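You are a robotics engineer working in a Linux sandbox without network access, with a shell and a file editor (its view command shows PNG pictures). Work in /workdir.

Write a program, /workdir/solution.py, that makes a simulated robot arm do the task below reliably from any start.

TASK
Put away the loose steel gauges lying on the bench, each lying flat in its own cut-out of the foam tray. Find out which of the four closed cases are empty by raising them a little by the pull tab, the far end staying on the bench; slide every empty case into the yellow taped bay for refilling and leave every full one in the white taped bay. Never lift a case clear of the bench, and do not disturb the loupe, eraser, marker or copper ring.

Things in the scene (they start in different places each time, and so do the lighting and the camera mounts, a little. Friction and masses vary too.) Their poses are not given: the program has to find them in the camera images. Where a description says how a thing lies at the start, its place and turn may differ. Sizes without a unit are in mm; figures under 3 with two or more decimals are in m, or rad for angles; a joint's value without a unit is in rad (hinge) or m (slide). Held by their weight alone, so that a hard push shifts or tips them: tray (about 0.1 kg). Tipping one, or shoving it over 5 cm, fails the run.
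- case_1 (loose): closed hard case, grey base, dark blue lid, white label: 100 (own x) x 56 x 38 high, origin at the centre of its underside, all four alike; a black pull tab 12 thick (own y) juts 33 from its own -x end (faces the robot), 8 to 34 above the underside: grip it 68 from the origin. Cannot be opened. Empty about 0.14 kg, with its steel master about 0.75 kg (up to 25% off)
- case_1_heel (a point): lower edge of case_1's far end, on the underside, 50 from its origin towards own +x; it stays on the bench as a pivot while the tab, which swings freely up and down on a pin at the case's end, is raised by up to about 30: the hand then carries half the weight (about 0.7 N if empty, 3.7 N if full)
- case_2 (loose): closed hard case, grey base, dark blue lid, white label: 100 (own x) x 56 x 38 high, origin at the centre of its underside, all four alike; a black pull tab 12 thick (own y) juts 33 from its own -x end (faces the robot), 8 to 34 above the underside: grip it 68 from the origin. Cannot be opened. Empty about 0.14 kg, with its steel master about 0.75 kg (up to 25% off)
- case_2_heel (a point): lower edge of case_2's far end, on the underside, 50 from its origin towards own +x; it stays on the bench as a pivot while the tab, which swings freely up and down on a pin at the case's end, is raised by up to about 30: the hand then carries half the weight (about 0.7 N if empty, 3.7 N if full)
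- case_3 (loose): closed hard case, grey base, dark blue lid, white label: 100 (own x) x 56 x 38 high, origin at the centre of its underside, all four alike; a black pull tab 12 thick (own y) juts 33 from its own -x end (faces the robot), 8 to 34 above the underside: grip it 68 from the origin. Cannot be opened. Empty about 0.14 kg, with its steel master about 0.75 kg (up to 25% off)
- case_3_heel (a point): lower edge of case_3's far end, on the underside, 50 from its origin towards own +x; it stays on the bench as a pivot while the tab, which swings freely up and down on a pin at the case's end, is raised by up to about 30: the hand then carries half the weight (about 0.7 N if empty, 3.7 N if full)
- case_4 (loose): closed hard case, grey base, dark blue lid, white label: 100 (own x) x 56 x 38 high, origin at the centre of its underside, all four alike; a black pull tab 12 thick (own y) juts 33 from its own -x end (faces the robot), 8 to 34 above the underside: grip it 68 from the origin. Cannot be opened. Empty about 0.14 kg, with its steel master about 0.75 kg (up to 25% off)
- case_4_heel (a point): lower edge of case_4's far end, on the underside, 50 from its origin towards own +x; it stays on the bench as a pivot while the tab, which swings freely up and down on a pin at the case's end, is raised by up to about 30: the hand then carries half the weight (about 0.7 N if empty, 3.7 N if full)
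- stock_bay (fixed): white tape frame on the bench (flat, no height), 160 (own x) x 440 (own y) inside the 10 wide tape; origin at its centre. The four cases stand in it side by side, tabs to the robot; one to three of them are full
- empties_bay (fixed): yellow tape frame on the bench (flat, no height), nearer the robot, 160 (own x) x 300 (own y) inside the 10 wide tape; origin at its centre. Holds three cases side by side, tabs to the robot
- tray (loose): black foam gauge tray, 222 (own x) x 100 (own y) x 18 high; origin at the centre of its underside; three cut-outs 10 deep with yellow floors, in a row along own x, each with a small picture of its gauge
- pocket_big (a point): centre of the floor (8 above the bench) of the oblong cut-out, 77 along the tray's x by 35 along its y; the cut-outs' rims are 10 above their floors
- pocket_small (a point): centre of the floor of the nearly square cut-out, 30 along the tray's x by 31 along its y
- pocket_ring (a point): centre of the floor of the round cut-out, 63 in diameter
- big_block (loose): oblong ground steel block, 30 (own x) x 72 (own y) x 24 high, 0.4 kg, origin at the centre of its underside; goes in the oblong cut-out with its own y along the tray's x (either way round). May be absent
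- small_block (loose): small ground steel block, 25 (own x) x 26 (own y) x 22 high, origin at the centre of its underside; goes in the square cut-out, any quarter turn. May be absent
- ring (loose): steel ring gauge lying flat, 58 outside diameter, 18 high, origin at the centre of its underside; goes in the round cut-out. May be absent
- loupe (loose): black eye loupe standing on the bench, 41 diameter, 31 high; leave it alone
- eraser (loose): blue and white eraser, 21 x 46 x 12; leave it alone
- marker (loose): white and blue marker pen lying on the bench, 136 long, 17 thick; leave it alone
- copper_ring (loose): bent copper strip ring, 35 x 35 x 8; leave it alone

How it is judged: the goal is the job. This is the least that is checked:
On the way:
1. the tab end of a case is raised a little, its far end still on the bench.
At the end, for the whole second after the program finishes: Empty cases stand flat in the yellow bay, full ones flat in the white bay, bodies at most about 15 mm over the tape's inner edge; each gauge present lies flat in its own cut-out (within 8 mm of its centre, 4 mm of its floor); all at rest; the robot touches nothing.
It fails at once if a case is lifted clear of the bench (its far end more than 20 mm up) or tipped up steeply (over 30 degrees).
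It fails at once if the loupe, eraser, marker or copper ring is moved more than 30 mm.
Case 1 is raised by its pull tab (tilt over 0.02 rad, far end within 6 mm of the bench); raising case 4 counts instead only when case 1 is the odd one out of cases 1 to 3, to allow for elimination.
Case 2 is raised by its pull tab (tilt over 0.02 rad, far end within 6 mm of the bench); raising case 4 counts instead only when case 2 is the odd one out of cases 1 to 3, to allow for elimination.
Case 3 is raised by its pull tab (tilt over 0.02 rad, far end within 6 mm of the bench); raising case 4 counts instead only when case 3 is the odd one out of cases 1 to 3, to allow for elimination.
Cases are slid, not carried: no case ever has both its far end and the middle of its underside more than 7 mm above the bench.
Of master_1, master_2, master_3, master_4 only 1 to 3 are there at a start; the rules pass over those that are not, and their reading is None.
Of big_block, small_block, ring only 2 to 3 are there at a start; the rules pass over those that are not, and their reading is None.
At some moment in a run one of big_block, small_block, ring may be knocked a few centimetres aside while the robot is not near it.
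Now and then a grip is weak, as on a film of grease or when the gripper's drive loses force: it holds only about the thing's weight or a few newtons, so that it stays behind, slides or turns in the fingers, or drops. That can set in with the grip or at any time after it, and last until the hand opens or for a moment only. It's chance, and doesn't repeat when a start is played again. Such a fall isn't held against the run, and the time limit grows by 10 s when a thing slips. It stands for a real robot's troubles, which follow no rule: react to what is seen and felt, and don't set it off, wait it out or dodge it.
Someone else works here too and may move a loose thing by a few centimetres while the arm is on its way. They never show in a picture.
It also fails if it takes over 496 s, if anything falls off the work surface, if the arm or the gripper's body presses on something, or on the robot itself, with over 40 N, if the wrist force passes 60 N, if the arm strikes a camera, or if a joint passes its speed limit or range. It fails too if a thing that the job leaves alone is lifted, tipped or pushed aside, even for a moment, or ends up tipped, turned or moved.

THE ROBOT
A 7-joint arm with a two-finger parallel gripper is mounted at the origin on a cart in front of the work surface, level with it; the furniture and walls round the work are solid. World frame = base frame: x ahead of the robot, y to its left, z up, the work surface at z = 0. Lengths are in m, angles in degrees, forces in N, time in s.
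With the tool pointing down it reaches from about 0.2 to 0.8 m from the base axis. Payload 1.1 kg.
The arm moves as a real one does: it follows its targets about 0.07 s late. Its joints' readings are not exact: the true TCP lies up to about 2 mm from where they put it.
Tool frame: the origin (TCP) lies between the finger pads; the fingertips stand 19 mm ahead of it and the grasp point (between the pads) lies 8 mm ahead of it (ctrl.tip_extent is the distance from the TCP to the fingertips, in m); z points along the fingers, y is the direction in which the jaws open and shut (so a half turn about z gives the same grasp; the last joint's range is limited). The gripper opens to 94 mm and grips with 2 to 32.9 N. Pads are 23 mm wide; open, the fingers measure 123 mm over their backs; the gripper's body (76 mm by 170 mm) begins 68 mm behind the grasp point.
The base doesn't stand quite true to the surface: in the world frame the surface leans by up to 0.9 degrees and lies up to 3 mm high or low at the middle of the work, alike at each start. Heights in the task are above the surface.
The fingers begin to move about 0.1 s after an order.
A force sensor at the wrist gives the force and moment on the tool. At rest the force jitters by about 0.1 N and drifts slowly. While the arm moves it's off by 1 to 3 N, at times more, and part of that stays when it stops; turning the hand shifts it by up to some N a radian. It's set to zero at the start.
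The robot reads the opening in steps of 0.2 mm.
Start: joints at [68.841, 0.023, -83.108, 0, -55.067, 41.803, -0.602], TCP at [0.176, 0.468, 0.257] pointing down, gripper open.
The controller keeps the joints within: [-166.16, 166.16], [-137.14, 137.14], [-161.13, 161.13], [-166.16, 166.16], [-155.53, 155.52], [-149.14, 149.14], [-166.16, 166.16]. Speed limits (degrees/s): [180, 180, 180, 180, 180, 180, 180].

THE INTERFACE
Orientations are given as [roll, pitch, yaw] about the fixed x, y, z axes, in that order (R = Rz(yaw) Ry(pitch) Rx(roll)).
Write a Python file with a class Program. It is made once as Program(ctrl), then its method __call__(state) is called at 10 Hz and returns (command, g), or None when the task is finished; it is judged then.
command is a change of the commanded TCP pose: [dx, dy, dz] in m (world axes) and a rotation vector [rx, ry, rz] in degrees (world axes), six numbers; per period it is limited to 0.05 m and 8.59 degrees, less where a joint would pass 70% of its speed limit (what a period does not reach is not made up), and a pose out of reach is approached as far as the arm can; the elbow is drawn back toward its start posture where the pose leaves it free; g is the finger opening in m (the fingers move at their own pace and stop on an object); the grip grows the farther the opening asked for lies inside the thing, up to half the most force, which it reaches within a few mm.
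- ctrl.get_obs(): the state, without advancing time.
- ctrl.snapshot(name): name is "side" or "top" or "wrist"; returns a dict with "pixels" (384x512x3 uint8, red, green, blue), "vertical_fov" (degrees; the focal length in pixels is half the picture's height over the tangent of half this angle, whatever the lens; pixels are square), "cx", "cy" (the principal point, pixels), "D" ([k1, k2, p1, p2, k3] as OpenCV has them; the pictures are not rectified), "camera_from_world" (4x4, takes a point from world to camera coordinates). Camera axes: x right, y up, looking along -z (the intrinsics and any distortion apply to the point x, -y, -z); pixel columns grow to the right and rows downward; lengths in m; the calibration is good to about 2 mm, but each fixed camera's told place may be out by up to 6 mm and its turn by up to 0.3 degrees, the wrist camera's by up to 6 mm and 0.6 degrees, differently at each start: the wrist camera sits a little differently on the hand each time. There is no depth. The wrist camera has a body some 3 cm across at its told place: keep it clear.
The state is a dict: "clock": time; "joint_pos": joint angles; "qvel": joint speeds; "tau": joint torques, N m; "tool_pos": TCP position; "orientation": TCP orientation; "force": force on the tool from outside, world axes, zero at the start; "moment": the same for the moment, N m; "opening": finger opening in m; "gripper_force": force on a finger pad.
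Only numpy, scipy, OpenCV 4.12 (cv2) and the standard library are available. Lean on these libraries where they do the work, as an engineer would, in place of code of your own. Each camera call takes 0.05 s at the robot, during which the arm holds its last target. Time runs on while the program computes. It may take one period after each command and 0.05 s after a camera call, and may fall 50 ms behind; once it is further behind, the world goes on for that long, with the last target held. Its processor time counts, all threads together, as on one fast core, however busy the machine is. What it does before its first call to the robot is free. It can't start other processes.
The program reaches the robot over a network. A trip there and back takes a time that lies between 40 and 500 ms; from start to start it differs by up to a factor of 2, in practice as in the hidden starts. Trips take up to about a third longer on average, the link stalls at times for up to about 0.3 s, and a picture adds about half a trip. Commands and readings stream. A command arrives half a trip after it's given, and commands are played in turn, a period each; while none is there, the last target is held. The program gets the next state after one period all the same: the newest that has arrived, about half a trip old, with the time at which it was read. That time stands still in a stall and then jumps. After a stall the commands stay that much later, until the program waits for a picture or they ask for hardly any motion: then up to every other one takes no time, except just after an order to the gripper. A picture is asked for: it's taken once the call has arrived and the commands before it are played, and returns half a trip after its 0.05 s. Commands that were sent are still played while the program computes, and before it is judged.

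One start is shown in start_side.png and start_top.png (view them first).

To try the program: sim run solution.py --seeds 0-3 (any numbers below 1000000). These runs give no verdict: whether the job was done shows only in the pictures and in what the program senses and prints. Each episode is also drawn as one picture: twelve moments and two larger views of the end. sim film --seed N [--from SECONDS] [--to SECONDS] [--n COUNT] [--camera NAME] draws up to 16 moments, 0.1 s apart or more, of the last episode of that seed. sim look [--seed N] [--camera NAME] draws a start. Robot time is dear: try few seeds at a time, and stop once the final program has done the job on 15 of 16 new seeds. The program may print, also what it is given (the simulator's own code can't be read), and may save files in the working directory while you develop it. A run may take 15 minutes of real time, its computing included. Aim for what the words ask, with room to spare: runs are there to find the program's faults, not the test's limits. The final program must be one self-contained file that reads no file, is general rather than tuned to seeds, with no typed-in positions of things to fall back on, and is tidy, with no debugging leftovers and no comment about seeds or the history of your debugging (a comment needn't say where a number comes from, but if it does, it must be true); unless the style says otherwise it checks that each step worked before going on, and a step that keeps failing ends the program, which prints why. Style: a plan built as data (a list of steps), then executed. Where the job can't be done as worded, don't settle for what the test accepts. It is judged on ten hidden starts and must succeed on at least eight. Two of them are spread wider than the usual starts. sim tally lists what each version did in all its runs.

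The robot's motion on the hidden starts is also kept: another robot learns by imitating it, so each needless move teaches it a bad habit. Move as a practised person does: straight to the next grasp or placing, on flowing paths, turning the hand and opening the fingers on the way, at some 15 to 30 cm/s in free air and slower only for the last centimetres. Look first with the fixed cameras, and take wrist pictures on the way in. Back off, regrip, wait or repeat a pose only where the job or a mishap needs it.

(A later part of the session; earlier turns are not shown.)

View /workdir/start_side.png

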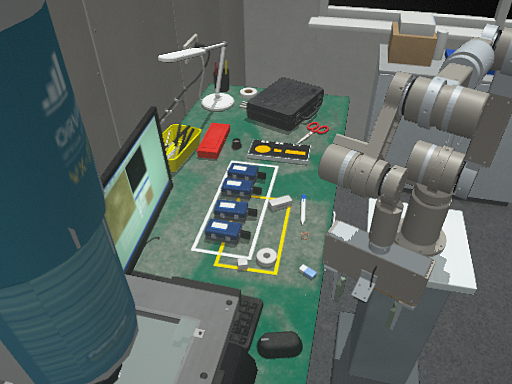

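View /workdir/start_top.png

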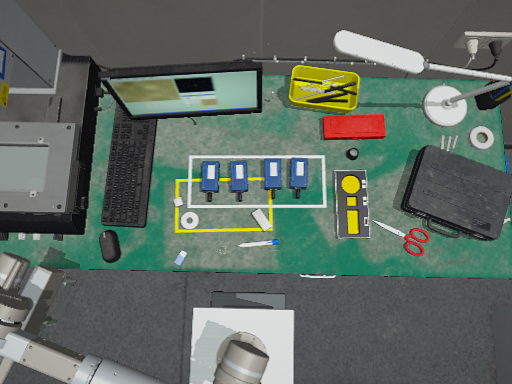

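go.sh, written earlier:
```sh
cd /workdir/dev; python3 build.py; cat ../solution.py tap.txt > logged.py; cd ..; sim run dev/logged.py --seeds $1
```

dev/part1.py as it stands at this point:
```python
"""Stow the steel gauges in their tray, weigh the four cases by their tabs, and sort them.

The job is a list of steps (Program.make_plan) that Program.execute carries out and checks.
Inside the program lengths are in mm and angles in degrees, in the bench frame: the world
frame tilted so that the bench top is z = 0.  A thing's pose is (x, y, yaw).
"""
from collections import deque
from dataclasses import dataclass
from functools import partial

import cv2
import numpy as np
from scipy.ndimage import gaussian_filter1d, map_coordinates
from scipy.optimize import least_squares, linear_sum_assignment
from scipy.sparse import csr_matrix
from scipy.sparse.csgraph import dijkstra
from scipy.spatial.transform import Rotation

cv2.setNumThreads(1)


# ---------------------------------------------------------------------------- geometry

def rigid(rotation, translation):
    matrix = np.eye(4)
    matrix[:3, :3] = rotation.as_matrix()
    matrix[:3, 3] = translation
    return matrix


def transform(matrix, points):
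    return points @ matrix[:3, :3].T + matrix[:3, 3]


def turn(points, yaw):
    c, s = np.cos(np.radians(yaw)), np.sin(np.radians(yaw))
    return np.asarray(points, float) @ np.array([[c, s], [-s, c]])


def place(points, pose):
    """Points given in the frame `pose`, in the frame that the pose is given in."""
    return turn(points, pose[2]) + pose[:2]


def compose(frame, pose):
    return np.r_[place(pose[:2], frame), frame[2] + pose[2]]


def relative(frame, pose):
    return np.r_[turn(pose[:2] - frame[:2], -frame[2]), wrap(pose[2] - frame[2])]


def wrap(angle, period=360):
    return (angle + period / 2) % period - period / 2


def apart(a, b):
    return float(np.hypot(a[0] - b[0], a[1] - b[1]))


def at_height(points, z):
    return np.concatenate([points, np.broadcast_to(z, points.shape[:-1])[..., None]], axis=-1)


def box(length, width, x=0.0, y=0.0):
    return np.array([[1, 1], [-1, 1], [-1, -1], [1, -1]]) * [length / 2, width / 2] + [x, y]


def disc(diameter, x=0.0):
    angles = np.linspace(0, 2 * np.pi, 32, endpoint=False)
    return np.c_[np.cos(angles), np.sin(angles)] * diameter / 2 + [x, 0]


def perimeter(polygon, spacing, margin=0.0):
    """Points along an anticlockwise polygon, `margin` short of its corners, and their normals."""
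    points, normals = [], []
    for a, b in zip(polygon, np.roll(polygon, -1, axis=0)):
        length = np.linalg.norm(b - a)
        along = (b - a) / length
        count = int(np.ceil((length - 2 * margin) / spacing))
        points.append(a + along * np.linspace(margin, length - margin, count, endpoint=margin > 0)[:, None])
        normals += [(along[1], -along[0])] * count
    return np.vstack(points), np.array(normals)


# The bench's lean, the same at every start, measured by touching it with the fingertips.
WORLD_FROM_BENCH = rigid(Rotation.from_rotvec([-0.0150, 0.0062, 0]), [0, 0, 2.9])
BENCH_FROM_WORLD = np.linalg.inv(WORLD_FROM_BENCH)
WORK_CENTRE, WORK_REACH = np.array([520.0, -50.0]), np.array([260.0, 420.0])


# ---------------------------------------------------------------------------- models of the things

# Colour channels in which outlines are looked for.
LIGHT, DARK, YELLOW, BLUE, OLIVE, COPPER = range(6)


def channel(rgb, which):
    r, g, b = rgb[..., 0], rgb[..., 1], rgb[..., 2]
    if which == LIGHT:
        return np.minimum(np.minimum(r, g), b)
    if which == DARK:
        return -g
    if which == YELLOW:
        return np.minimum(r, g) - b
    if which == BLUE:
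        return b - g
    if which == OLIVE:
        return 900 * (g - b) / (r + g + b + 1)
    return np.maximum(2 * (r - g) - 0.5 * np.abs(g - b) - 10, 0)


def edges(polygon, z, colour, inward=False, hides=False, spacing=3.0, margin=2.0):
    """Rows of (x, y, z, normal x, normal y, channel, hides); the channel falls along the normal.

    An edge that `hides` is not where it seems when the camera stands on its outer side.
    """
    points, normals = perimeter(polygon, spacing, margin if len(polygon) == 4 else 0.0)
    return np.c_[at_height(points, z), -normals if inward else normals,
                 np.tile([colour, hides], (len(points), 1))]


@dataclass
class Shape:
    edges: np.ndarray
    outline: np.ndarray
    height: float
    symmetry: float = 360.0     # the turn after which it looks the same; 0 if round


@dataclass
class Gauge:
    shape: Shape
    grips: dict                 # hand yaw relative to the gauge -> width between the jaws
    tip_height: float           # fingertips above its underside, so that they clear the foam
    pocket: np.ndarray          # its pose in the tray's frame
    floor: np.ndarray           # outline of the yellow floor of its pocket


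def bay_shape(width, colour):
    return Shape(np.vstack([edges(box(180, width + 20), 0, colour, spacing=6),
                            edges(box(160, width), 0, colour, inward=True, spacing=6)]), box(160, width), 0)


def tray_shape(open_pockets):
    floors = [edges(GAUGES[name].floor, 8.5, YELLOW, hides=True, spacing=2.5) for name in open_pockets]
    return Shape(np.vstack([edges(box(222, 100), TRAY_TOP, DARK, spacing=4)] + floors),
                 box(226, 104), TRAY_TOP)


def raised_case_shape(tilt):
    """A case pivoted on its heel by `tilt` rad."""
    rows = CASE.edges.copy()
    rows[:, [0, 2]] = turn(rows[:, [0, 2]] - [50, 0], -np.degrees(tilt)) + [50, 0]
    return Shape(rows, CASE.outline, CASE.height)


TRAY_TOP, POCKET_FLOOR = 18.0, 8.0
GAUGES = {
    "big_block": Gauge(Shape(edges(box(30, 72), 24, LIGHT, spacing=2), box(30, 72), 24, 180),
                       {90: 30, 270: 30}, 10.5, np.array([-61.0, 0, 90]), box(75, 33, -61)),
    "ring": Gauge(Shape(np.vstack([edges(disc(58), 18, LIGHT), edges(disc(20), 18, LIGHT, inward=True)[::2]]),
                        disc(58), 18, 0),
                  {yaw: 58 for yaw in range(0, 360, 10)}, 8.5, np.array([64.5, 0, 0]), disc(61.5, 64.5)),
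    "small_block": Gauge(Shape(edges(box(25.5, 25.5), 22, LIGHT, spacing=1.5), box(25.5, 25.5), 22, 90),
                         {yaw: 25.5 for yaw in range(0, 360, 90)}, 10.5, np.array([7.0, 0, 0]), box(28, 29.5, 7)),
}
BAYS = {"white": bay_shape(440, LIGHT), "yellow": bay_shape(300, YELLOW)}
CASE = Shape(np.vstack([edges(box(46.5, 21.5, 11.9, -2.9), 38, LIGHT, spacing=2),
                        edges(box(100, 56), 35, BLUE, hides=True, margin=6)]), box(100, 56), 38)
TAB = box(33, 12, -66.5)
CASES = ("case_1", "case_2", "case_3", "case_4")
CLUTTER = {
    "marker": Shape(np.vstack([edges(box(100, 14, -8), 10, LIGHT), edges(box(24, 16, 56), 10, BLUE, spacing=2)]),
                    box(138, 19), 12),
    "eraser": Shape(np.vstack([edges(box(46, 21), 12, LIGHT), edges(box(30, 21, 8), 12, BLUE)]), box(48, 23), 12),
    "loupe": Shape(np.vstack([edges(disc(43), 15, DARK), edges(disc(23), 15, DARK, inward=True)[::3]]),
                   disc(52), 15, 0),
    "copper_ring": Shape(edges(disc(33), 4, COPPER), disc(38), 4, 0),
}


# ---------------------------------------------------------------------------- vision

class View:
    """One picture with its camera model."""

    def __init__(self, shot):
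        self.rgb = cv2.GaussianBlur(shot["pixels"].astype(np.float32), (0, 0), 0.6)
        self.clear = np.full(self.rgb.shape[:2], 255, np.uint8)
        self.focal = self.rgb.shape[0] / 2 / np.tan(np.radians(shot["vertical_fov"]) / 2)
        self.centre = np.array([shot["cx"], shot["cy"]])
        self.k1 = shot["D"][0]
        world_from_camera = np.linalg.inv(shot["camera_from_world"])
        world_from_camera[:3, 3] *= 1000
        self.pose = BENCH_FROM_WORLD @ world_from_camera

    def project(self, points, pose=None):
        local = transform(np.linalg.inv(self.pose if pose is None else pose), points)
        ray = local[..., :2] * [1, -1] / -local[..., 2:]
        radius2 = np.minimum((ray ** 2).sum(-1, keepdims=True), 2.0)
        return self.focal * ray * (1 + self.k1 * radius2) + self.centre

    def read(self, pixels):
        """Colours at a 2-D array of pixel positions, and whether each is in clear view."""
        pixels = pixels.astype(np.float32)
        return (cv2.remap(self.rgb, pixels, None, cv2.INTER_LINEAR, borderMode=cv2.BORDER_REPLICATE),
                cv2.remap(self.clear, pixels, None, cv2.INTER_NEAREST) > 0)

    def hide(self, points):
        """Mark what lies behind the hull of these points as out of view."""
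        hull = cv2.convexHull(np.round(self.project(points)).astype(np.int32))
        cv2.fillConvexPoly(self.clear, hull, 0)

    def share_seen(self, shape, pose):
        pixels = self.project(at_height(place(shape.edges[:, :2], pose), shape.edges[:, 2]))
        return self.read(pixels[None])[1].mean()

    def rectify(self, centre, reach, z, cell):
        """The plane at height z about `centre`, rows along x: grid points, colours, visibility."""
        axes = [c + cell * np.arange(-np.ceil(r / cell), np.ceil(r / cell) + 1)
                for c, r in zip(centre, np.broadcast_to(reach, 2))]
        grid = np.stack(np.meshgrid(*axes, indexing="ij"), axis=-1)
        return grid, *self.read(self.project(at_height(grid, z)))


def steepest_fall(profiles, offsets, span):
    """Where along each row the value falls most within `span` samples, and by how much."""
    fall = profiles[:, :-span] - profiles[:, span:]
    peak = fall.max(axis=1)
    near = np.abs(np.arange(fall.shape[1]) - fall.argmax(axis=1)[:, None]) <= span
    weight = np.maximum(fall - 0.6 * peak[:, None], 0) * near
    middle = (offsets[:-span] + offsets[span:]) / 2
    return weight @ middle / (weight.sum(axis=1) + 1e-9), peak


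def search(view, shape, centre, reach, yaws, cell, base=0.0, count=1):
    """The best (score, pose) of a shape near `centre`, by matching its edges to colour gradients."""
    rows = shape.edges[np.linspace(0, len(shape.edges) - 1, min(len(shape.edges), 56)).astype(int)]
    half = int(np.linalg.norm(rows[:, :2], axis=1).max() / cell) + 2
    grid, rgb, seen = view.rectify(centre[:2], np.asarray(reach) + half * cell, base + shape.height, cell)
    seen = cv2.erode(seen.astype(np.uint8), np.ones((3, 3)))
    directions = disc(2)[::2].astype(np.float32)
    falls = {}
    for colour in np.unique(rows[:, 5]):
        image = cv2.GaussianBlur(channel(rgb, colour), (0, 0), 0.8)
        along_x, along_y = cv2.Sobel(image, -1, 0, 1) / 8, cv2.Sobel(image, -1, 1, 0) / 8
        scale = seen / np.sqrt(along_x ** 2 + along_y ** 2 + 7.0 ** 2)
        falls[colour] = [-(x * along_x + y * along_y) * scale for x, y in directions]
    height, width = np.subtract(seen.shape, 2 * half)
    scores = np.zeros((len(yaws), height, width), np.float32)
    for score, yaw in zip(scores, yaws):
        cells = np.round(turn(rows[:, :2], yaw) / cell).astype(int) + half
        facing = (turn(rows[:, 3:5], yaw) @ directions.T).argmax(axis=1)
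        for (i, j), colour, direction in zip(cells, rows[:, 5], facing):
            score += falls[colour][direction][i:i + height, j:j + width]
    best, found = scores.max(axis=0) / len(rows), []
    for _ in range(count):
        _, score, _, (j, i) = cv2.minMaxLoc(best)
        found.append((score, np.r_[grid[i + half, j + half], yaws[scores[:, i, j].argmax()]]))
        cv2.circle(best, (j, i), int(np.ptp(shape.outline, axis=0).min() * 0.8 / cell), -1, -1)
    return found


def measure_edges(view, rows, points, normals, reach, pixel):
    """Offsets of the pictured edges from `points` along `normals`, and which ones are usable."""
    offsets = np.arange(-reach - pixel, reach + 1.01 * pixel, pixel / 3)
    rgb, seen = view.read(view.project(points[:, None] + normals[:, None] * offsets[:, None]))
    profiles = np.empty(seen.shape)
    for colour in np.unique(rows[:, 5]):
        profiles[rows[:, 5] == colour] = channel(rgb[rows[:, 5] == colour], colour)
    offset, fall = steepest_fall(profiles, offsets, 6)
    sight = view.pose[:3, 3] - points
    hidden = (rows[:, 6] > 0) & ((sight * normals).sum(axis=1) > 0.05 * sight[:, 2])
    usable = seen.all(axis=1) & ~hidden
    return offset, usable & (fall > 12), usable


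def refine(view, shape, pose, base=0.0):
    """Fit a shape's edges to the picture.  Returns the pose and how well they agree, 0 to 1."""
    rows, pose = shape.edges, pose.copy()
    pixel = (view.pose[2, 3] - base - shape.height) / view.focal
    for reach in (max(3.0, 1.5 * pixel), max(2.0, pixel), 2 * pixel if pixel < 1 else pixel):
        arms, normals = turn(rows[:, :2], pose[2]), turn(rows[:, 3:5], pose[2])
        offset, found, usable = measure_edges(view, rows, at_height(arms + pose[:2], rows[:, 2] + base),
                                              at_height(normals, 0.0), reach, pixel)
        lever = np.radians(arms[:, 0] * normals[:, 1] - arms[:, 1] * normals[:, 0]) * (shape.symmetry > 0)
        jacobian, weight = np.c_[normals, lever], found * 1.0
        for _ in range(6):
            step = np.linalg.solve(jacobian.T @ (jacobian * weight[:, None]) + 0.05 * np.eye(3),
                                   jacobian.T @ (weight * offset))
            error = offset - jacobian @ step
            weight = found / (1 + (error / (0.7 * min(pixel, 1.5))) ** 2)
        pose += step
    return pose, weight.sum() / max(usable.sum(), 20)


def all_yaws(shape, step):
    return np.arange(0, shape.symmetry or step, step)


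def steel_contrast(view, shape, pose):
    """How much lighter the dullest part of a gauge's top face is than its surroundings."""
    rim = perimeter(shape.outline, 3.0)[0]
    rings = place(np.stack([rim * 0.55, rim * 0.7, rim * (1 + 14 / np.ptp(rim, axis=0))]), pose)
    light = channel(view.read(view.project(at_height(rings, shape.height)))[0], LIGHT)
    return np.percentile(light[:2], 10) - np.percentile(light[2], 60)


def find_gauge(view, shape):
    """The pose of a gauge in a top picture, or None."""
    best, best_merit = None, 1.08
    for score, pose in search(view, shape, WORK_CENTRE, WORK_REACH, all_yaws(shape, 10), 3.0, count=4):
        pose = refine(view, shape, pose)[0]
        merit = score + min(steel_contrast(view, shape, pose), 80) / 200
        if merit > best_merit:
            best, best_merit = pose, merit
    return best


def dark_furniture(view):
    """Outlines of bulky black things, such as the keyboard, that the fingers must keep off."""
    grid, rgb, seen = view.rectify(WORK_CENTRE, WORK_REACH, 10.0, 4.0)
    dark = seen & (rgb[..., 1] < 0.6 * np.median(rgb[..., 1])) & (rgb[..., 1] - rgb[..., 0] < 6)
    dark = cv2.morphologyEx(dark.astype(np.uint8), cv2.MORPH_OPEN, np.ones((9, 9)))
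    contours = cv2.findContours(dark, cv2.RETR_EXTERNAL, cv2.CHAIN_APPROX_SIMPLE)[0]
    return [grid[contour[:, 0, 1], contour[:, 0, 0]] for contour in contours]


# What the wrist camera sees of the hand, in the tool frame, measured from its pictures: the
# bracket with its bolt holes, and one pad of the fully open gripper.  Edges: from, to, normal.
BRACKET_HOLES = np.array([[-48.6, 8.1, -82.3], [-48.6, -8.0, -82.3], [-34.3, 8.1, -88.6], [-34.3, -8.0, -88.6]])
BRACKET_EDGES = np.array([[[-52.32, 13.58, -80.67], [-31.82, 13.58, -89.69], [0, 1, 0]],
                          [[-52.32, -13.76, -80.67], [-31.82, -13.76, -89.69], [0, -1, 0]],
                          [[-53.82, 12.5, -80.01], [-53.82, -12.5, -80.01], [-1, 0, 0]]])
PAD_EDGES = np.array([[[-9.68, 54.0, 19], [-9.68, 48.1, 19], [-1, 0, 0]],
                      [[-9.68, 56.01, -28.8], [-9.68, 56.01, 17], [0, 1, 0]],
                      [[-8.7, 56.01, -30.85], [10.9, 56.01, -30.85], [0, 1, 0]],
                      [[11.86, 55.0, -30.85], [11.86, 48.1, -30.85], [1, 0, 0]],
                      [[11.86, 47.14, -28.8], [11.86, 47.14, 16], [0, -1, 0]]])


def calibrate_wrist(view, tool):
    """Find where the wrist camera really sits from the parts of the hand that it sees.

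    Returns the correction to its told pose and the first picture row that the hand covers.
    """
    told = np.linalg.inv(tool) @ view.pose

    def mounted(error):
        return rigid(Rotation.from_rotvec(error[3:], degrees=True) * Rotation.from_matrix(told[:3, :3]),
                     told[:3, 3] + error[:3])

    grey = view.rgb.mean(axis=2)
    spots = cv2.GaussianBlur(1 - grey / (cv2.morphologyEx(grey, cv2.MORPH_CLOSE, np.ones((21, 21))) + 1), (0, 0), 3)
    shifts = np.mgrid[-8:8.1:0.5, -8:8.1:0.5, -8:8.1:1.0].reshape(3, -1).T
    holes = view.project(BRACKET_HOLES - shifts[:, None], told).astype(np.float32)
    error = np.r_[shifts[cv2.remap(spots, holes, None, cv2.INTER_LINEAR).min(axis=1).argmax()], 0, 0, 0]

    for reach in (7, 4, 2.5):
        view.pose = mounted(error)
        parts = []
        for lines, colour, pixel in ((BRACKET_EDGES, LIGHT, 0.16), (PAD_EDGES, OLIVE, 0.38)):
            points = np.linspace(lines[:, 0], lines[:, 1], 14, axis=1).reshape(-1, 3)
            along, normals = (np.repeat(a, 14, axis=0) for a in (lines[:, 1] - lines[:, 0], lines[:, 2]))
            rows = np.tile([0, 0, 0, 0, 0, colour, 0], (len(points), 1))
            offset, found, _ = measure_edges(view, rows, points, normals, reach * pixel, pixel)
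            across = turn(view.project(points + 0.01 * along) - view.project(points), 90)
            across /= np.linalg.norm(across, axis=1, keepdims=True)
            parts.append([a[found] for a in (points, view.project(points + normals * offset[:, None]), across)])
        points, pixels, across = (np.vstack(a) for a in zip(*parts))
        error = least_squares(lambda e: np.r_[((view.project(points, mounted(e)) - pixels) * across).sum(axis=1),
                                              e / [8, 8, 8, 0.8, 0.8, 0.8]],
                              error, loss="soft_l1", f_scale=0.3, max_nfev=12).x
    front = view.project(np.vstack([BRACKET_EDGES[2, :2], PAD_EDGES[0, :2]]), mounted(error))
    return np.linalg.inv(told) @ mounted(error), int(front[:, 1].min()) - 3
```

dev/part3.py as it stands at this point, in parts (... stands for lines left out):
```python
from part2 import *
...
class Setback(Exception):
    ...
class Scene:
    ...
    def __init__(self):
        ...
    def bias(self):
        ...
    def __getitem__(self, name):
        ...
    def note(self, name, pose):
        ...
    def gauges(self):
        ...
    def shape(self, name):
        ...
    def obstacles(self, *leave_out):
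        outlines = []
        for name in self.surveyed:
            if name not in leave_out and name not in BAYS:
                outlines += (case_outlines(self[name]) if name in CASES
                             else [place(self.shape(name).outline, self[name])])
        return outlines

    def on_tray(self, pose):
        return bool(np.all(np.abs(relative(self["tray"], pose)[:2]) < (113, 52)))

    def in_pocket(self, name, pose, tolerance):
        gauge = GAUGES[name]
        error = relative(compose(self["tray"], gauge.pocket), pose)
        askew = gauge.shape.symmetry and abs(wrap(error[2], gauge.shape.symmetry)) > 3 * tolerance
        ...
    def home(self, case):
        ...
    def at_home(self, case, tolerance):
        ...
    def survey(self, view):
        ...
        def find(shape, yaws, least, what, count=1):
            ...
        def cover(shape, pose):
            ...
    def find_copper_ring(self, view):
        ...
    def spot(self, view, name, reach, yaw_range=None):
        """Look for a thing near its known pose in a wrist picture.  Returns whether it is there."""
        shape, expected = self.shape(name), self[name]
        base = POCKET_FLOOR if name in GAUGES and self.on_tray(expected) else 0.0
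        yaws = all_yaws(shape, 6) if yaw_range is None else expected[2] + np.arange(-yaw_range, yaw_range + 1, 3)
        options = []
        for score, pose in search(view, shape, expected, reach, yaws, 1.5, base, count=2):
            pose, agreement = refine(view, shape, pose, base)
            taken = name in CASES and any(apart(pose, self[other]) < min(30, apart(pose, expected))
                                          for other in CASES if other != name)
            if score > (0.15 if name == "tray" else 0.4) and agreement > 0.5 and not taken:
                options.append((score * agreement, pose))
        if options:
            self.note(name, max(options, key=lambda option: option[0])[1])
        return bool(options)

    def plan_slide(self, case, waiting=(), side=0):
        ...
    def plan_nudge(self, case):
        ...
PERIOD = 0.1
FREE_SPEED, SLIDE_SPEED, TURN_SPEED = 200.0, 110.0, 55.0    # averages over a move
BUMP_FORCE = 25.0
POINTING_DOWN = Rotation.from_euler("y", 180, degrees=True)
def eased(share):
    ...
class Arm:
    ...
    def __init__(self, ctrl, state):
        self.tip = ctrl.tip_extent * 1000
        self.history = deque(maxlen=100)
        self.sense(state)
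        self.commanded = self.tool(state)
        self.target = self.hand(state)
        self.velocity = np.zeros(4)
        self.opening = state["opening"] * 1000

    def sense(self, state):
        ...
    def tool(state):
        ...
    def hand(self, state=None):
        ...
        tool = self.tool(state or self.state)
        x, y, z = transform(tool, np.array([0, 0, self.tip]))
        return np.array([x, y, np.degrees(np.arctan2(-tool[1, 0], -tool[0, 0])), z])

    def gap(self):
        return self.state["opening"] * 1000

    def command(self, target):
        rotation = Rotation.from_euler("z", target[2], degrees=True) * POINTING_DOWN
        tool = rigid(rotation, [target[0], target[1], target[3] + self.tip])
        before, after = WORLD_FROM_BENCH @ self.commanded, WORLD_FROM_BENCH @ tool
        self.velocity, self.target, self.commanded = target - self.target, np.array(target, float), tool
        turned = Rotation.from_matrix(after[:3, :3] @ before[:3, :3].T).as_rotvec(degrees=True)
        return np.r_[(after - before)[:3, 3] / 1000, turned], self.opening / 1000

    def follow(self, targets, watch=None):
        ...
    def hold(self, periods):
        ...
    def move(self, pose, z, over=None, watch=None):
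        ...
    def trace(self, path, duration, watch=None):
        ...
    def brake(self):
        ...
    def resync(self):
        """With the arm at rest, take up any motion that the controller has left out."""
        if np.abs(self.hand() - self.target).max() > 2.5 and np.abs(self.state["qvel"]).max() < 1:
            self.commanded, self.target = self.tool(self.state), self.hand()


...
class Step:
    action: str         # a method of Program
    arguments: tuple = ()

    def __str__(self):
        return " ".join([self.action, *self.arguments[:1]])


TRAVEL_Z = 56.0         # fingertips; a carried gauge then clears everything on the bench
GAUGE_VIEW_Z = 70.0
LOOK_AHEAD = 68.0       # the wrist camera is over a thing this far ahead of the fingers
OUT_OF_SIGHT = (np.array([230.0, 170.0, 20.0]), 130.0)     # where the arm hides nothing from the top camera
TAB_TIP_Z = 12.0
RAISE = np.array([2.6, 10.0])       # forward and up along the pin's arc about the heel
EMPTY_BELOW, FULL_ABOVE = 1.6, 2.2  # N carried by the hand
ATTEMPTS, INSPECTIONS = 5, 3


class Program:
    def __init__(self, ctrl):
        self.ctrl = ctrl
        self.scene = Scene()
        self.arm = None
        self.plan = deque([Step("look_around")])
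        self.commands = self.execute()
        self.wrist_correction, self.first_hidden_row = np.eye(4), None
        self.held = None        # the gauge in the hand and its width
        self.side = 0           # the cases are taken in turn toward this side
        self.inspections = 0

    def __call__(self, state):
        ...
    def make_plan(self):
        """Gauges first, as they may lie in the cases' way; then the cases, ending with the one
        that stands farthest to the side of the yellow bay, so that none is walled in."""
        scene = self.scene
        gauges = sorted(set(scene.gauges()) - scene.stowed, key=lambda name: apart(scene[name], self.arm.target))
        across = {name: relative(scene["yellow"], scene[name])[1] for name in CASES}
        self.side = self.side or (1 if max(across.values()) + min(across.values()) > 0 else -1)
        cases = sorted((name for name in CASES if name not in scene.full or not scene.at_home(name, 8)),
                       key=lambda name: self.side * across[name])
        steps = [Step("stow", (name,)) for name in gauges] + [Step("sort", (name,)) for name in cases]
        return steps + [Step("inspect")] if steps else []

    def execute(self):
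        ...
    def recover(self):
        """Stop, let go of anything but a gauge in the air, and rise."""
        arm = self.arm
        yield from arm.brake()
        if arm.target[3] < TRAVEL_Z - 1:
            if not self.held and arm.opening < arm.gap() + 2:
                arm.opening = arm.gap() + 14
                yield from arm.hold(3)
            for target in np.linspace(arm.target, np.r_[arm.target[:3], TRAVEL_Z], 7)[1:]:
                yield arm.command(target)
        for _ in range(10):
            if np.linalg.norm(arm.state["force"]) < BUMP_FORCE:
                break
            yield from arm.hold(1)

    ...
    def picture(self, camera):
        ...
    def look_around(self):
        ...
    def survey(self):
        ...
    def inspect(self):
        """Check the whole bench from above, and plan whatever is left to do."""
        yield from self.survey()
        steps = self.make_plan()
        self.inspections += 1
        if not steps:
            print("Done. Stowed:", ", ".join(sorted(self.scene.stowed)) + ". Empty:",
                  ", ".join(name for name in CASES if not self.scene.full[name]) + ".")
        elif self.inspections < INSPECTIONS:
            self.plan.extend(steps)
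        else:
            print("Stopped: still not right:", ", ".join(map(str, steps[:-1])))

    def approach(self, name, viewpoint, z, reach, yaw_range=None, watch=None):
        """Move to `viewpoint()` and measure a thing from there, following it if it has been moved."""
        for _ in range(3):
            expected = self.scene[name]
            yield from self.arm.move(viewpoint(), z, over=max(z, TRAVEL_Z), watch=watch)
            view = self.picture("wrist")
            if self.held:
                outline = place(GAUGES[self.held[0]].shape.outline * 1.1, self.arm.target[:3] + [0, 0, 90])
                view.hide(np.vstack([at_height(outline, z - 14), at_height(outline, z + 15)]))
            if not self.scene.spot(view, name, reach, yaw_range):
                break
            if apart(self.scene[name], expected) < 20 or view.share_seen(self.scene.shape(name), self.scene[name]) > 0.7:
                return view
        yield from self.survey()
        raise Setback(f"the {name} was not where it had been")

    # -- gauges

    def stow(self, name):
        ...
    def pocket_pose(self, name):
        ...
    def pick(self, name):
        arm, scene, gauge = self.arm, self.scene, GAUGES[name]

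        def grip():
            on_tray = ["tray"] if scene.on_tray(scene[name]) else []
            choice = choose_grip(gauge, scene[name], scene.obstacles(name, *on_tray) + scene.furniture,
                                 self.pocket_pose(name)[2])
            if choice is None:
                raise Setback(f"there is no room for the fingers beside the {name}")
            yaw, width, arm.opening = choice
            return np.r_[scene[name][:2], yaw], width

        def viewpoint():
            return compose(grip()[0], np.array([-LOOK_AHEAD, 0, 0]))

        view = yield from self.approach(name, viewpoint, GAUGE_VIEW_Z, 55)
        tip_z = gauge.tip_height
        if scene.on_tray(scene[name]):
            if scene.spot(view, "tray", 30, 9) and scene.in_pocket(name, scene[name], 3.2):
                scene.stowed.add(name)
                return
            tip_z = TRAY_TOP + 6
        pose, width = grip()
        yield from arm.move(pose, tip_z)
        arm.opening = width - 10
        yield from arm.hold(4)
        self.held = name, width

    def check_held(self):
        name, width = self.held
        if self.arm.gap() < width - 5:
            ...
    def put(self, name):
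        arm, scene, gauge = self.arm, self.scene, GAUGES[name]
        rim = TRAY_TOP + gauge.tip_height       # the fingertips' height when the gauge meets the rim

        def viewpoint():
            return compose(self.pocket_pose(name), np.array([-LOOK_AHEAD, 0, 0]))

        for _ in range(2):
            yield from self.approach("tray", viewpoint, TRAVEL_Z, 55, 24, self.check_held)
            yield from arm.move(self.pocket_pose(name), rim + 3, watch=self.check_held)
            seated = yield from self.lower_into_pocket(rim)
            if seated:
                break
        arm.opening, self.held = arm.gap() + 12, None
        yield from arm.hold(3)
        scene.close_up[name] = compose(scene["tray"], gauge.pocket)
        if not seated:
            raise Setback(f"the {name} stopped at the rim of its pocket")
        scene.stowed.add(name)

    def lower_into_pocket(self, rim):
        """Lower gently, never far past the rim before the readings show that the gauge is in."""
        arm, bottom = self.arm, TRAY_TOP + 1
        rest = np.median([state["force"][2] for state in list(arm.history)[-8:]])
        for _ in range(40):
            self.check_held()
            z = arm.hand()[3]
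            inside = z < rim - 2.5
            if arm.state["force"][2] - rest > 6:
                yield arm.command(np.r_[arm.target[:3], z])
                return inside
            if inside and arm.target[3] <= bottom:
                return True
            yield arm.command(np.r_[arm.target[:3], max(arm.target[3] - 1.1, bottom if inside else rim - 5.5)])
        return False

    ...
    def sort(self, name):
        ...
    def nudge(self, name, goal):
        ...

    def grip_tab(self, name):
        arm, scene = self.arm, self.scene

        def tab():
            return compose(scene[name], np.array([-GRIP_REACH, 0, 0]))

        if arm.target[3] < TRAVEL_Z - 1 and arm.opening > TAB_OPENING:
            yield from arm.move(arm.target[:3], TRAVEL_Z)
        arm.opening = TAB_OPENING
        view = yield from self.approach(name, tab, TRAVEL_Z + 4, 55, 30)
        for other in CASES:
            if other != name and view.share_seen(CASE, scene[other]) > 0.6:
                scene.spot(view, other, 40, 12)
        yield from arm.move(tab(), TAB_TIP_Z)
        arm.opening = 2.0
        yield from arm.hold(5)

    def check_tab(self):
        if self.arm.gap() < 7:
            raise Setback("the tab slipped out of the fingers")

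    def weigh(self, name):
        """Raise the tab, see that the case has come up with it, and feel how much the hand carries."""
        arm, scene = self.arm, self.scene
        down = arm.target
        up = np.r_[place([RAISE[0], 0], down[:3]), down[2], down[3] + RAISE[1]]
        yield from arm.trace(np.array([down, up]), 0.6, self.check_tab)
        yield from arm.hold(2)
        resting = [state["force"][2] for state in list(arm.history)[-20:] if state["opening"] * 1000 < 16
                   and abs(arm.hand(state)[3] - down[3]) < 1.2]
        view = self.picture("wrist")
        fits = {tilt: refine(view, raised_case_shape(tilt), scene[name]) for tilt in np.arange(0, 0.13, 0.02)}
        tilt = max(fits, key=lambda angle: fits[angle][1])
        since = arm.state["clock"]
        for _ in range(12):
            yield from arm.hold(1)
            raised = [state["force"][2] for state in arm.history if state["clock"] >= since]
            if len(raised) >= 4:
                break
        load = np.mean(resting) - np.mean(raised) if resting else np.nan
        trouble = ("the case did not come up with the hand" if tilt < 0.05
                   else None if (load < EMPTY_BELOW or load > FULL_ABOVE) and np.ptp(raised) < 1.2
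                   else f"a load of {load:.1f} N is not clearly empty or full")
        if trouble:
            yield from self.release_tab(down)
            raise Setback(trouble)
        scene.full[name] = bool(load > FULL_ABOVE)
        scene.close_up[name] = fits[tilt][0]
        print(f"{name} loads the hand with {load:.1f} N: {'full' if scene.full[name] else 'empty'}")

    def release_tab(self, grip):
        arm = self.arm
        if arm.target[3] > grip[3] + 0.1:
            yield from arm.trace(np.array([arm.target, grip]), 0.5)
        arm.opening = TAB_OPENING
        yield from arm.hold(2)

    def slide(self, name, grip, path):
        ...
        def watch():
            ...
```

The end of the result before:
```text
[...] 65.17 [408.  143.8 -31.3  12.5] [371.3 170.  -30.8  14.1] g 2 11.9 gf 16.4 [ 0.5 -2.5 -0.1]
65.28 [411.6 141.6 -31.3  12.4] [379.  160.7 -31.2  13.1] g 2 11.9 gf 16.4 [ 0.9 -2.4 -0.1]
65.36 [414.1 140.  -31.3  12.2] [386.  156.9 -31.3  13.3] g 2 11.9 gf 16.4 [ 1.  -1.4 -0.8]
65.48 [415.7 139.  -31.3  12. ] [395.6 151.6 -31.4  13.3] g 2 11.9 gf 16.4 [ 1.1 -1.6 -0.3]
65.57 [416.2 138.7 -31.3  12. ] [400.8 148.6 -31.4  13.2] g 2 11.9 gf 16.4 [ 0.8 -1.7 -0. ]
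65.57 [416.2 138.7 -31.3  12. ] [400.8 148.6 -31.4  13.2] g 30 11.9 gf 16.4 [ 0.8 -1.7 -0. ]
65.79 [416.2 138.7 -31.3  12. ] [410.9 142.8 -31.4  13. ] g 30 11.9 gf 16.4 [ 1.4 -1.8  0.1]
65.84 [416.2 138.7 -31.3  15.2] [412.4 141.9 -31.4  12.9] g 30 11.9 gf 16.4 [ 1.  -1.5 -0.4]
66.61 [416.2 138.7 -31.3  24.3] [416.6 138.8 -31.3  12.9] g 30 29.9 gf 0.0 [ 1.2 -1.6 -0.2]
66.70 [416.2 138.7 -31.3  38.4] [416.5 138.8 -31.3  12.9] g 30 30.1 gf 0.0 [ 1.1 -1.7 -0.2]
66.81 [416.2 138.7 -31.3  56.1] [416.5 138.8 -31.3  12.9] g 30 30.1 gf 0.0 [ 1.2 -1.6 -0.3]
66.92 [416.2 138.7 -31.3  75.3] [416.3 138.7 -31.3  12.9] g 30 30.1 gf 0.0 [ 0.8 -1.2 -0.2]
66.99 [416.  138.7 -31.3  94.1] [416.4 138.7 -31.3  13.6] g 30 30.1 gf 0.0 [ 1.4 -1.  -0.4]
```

```bash
cd /workdir/dev; python3 - <<'E'
def edit(fn,pairs):
    s=open(fn).read()
    for a,b in pairs:
        assert s.count(a)==1,(fn,a,s.count(a))
        s=s.replace(a,b)
    open(fn,'w').write(s)
edit('part1.py',[
('''    return Shape(np.vstack([edges(box(222, 100), TRAY_TOP, DARK, spacing=4)] + floors),
                 box(226, 104), TRAY_TOP)''','''    labels = [edges(box(29, 11.5, gauge.pocket[0], -41.5), TRAY_TOP, LIGHT, spacing=4) for gauge in GAUGES.values()]
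    return Shape(np.vstack([edges(box(222, 100), TRAY_TOP, DARK, spacing=4)] + floors + labels),
                 box(226, 104), TRAY_TOP)'''),
('edges(box(30, 21, 8), 12, BLUE)]), box(48, 23), 12),','edges(box(30, 21, 8), 12, BLUE, spacing=1.5)]),\n                    box(48, 23), 12),'),
('''    def share_seen(self, shape, pose):
        pixels = self.project(at_height(place(shape.edges[:, :2], pose), shape.edges[:, 2]))
        return self.read(pixels[None])[1].mean()
''','''    def sees(self, shape, pose):
        """Which of a shape's edge points would be in clear view."""
        pixels = self.project(at_height(place(shape.edges[:, :2], pose), shape.edges[:, 2]))
        return self.read(pixels[None])[1][0]
'''),
('''def search(view, shape, centre, reach, yaws, cell, base=0.0, count=1):''','''def search(view, shape, centre, reach, yaws, cell, base=0.0, count=1, samples=56):'''),
('min(len(shape.edges), 56)','min(len(shape.edges), samples)'),
('''def dark_furniture''','''def pocket_is_clear(view, gauge, tray):
    """Whether the yellow floor of a gauge's pocket shows nearly all over."""
    rim = perimeter(gauge.floor - gauge.pocket[:2], 3.0)[0]
    points = place(np.stack([rim * 0.4, rim * 0.75]) + gauge.pocket[:2], tray)
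    rgb, seen = view.read(view.project(at_height(points, POCKET_FLOOR)))
    return (channel(rgb, YELLOW) < 0.15 * rgb[..., 0])[seen].sum() < 0.1 * seen.size


def dark_furniture'''),
])
edit('part3.py',[
('''        base = POCKET_FLOOR if name in GAUGES and self.on_tray(expected) else 0.0
''','''        bases = (0.0, POCKET_FLOOR, TRAY_TOP) if name in GAUGES and self.on_tray(expected, 50) else (0.0,)
'''),
('''        for score, pose in search(view, shape, expected, reach, yaws, 1.5, base, count=2):
            pose, agreement = refine(view, shape, pose, base)
''','''        for score, pose in search(view, shape, expected, reach, yaws, 1.5, np.mean(bases), count=2, samples=160):
            pose, agreement = max((refine(view, shape, pose, base) for base in bases), key=lambda fit: fit[1])
'''),
('''    def on_tray(self, pose):
        return bool(np.all(np.abs(relative(self["tray"], pose)[:2]) < (113, 52)))''','''    def on_tray(self, pose, margin=0.0):
        return bool(np.all(np.abs(relative(self["tray"], pose)[:2]) - margin < (113, 52)))'''),
('''        self.opening = state["opening"] * 1000
''','''        self.opening = self.released = state["opening"] * 1000
'''),
('''    def command(self, target):''','''    def open(self, opening=None):
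        """Open to the given width, or again to the width from before the grip."""
        self.opening = self.released = opening or self.released

    def squeeze(self, width):
        self.opening = width - 10

    def command(self, target):'''),
('''        if np.abs(self.hand() - self.target).max() > 2.5 and np.abs(self.state["qvel"]).max() < 1:''','''        if np.abs(self.hand() - self.target).max() > 8 and np.abs(self.state["qvel"]).max() < 1:'''),
('''            if not self.held and arm.opening < arm.gap() + 2:
                arm.opening = arm.gap() + 14
''','''            if not self.held and arm.opening < arm.released:
                arm.open()
'''),
('''        self.held = None        # the gauge in the hand and its width
''','''        self.held = None        # the gauge in the hand: its name, its width, and where it was gripped
'''),
('''    def approach(self, name, viewpoint, z, reach, yaw_range=None, watch=None):
        """Move to `viewpoint()` and measure a thing from there, following it if it has been moved."""
        for _ in range(3):
            expected = self.scene[name]
            yield from self.arm.move(viewpoint(), z, over=max(z, TRAVEL_Z), watch=watch)
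            view = self.picture("wrist")
''','''    def approach(self, name, viewpoint, z, yaw_range=None):
        """Measure a thing from the pose that `viewpoint()` gives, following it if it has been moved.

        The fingers take the opening that comes with the pose on the way, once clear of the bench.
        """
        def on_the_way():
            if self.held:
                self.check_held()
            elif self.arm.target[3] > TRAVEL_Z - 4:
                self.arm.open(opening)

        for _ in range(3):
            expected = self.scene[name]
            pose, opening = viewpoint()
            yield from self.arm.move(pose, z, over=z, watch=on_the_way)
            view = self.picture("wrist")
            self.arm.resync()
'''),
('''GAUGES[self.held[0]].shape.outline * 1.1''','''GAUGES[self.held.name].shape.outline * 1.1'''),
('''            if not self.scene.spot(view, name, reach, yaw_range):
                break
            if apart(self.scene[name], expected) < 20 or view.share_seen(self.scene.shape(name), self.scene[name]) > 0.7:
''','''            if not self.scene.spot(view, name, 55, yaw_range):
                break
            if apart(self.scene[name], expected) < 25 or view.sees(self.scene.shape(name), self.scene[name]).mean() > 0.6:
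'''),
('''            yaw, width, arm.opening = choice
            return np.r_[scene[name][:2], yaw], width

        def viewpoint():
            return compose(grip()[0], np.array([-LOOK_AHEAD, 0, 0]))

        view = yield from self.approach(name, viewpoint, GAUGE_VIEW_Z, 55)
''','''            return np.r_[scene[name][:2], choice[0]], *choice[1:]

        def viewpoint():
            pose, _, opening = grip()
            return compose(pose, BEHIND), opening

        view = yield from self.approach(name, viewpoint, GAUGE_VIEW_Z)
        for other in scene.gauges():
            if other != name and other not in scene.stowed and view.sees(GAUGES[other].shape, scene[other]).all():
                scene.spot(view, other, 40)
'''),
('''        pose, width = grip()
        yield from arm.move(pose, tip_z)
        arm.opening = width - 10
        yield from arm.hold(4)
        self.held = name, width

    def check_held(self):
        name, width = self.held
        if self.arm.gap() < width - 5:''','''        pose, width, opening = grip()
        arm.open(opening)
        yield from arm.move(pose, tip_z)
        arm.squeeze(width)
        yield from arm.hold(4)
        self.held = Held(name, width, pose, tip_z)

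    def check_held(self):
        name = self.held.name
        if self.arm.gap() < self.held.width - 7:'''),
('''            return compose(self.pocket_pose(name), np.array([-LOOK_AHEAD, 0, 0]))

        for _ in range(2):
            yield from self.approach("tray", viewpoint, TRAVEL_Z, 55, 24, self.check_held)
''','''            return compose(self.pocket_pose(name), BEHIND), None

        for _ in range(2):
            view = yield from self.approach("tray", viewpoint, TRAVEL_Z, 24)
            if not pocket_is_clear(view, gauge, scene["tray"]):
                print(f"Something lies over the pocket of the {name}; that has to be cleared first.")
                yield from arm.move(self.held.pose, self.held.tip_z + 1, over=TRAVEL_Z, watch=self.check_held)
                yield from self.let_go()
                self.plan = deque([Step("inspect")])
                return
'''),
('''        arm.opening, self.held = arm.gap() + 12, None
        yield from arm.hold(3)
''','''        yield from self.let_go()
'''),
('''    def lower_into_pocket(''','''    def let_go(self):
        self.held = None
        self.arm.open()
        yield from self.arm.hold(3)

    def lower_into_pocket('''),
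('''        if arm.target[3] < TRAVEL_Z - 1 and arm.opening > TAB_OPENING:
            yield from arm.move(arm.target[:3], TRAVEL_Z)
        arm.opening = TAB_OPENING
        view = yield from self.approach(name, tab, TRAVEL_Z + 4, 55, 30)
''','''        view = yield from self.approach(name, lambda: (tab(), TAB_OPENING), CASE_VIEW_Z, 30)
'''),
('view.share_seen(CASE, scene[other]) > 0.6','view.sees(CASE, scene[other]).mean() > 0.6'),
('''        arm.opening = 2.0
''','''        arm.squeeze(TAB_WIDTH)
'''),
('self.arm.gap() < 7:','self.arm.gap() < TAB_WIDTH - 5:'),
('''state["opening"] * 1000 < 16
                   and abs(arm.hand(state)[3] - down[3]) < 1.2]''','''state["opening"] * 1000 < 20
                   and arm.hand(state)[3] < down[3] + 2][:4]'''),
('np.mean(resting) - np.mean(raised)','np.median(resting) - np.mean(raised)'),
('''            yield from arm.trace(np.array([arm.target, grip]), 0.5)
        arm.opening = TAB_OPENING
''','''            yield from arm.trace(np.array([arm.target, grip]), 0.6)
            yield from arm.hold(2)
        arm.open()
'''),
('''GAUGE_VIEW_Z = 70.0
LOOK_AHEAD = 68.0       # the wrist camera is over a thing this far ahead of the fingers
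''','''GAUGE_VIEW_Z, CASE_VIEW_Z = 70.0, 62.0
BEHIND = np.array([-68.0, 0, 0])    # this far short of a thing, the wrist camera is right over it
'''),
('TAB_TIP_Z = 12.0','TAB_WIDTH, TAB_TIP_Z = 12.0, 12.0'),
('EMPTY_BELOW, FULL_ABOVE = 1.6, 2.2','EMPTY_BELOW, FULL_ABOVE = 1.7, 2.3'),
('''TRAVEL_Z = 56.0 ''','''@dataclass
class Held:
    name: str
    width: float
    pose: np.ndarray    # of the hand when it took the gauge
    tip_z: float


TRAVEL_Z = 56.0 '''),
("        self.held = None        # the gauge in the hand: its name, its width, and where it was gripped\n","        self.held = None        # the gauge in the hand\n"),
('''        gauges = sorted(set(scene.gauges()) - scene.stowed, key=lambda name: apart(scene[name], self.arm.target))
''','''        gauges = sorted(set(scene.gauges()) - scene.stowed,
                        key=lambda name: (not scene.on_tray(scene[name]), apart(scene[name], self.arm.target)))
'''),
('''        yield from self.survey()
        steps = self.make_plan()
''','''        yield from self.survey()
        if len(self.scene.full) == len(CASES) and len(set(self.scene.full.values())) == 1:
            print("The cases cannot all be alike; weighing them again.")
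            self.scene.full.clear()
        steps = self.make_plan()
'''),
('ATTEMPTS, INSPECTIONS = 5, 3','ATTEMPTS, INSPECTIONS = 5, 4'),
])
E
cat >> tap.txt <<'E'
_refine=refine
E
bash go.sh 1-4
```

```text
seed 1: ran (53.72 s, 1.22 s of it while the program computed)
  peaks (forces smoothed over 0.04 s; joint_speed as a share of its limit): {'wrist_N': 4.37, 'joint_speed': 0.22}; upsets: ['ring knocked at 49.7 s']
  printed:
    /workdir/data/r_1799221225447095131.pkl
    case_1 loads the hand with 0.9 N: empty
    case_2 loads the hand with 3.7 N: full
    case_3 loads the hand with 4.0 N: full
    case_4 loads the hand with 3.4 N: full
    Done. Stowed: ring, small_block. Empty: case_1.
seed 2: ran (18.8 s, 0.78 s of it while the program computed)
  peaks (forces smoothed over 0.04 s; joint_speed as a share of its limit): {'wrist_N': 3.62, 'joint_speed': 0.38}; upsets: ['big_block was moved 19 mm at 6.6 s']
  printed:
    /workdir/data/r_1799221225615090113.pkl
    15.6 s, stow big_block: there is no room for the fingers beside the big_block
    15.9 s, stow big_block: there is no room for the fingers beside the big_block
    16.2 s, stow big_block: there is no room for the fingers beside the big_block
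    16.5 s, stow big_block: there is no room for the fingers beside the big_block
    16.8 s, stow big_block: there is no room for the fingers beside the big_block
    Stopped: 'stow big_block' failed 5 times.
seed 3: ran (42.06 s, 1.73 s of it while the program computed)
  peaks (forces smoothed over 0.04 s; joint_speed as a share of its limit): {'wrist_N': 19.65, 'joint_speed': 0.31}; upsets: ['big_block was moved 25 mm at 4.0 s', 'ring knocked at 38.9 s']
  printed:
    /workdir/data/r_1799221226430132428.pkl
    18.3 s, stow ring: the ring was not where it had been
    23.7 s, stow ring: the ring was not where it had been
    29.1 s, stow ring: the ring was not where it had been
    34.5 s, stow ring: the ring was not where it had been
    40.0 s, stow ring: the ring was not where it had been
    Stopped: 'stow ring' failed 5 times.
seed 4: ran (56.46 s, 1.22 s of it while the program computed)
  peaks (forces smoothed over 0.04 s; joint_speed as a share of its limit): {'wrist_N': 5.21, 'joint_speed': 0.26}
  printed:
    /workdir/data/r_1799221225841324584.pkl
    case_1 loads the hand with 1.2 N: empty
    case_2 loads the hand with 3.7 N: full
    case_3 loads the hand with 1.0 N: empty
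    case_4 loads the hand with 1.3 N: empty
    Done. Stowed: big_block, small_block. Empty: case_1, case_3, case_4.
seed 1 drawn, picture: /workdir/pics/film_40_1.png
seed 2 drawn, picture: /workdir/pics/film_40_2.png
seed 3 drawn, picture: /workdir/pics/film_40_3.png
seed 4 drawn, picture: /workdir/pics/film_40_4.png
4 run
```

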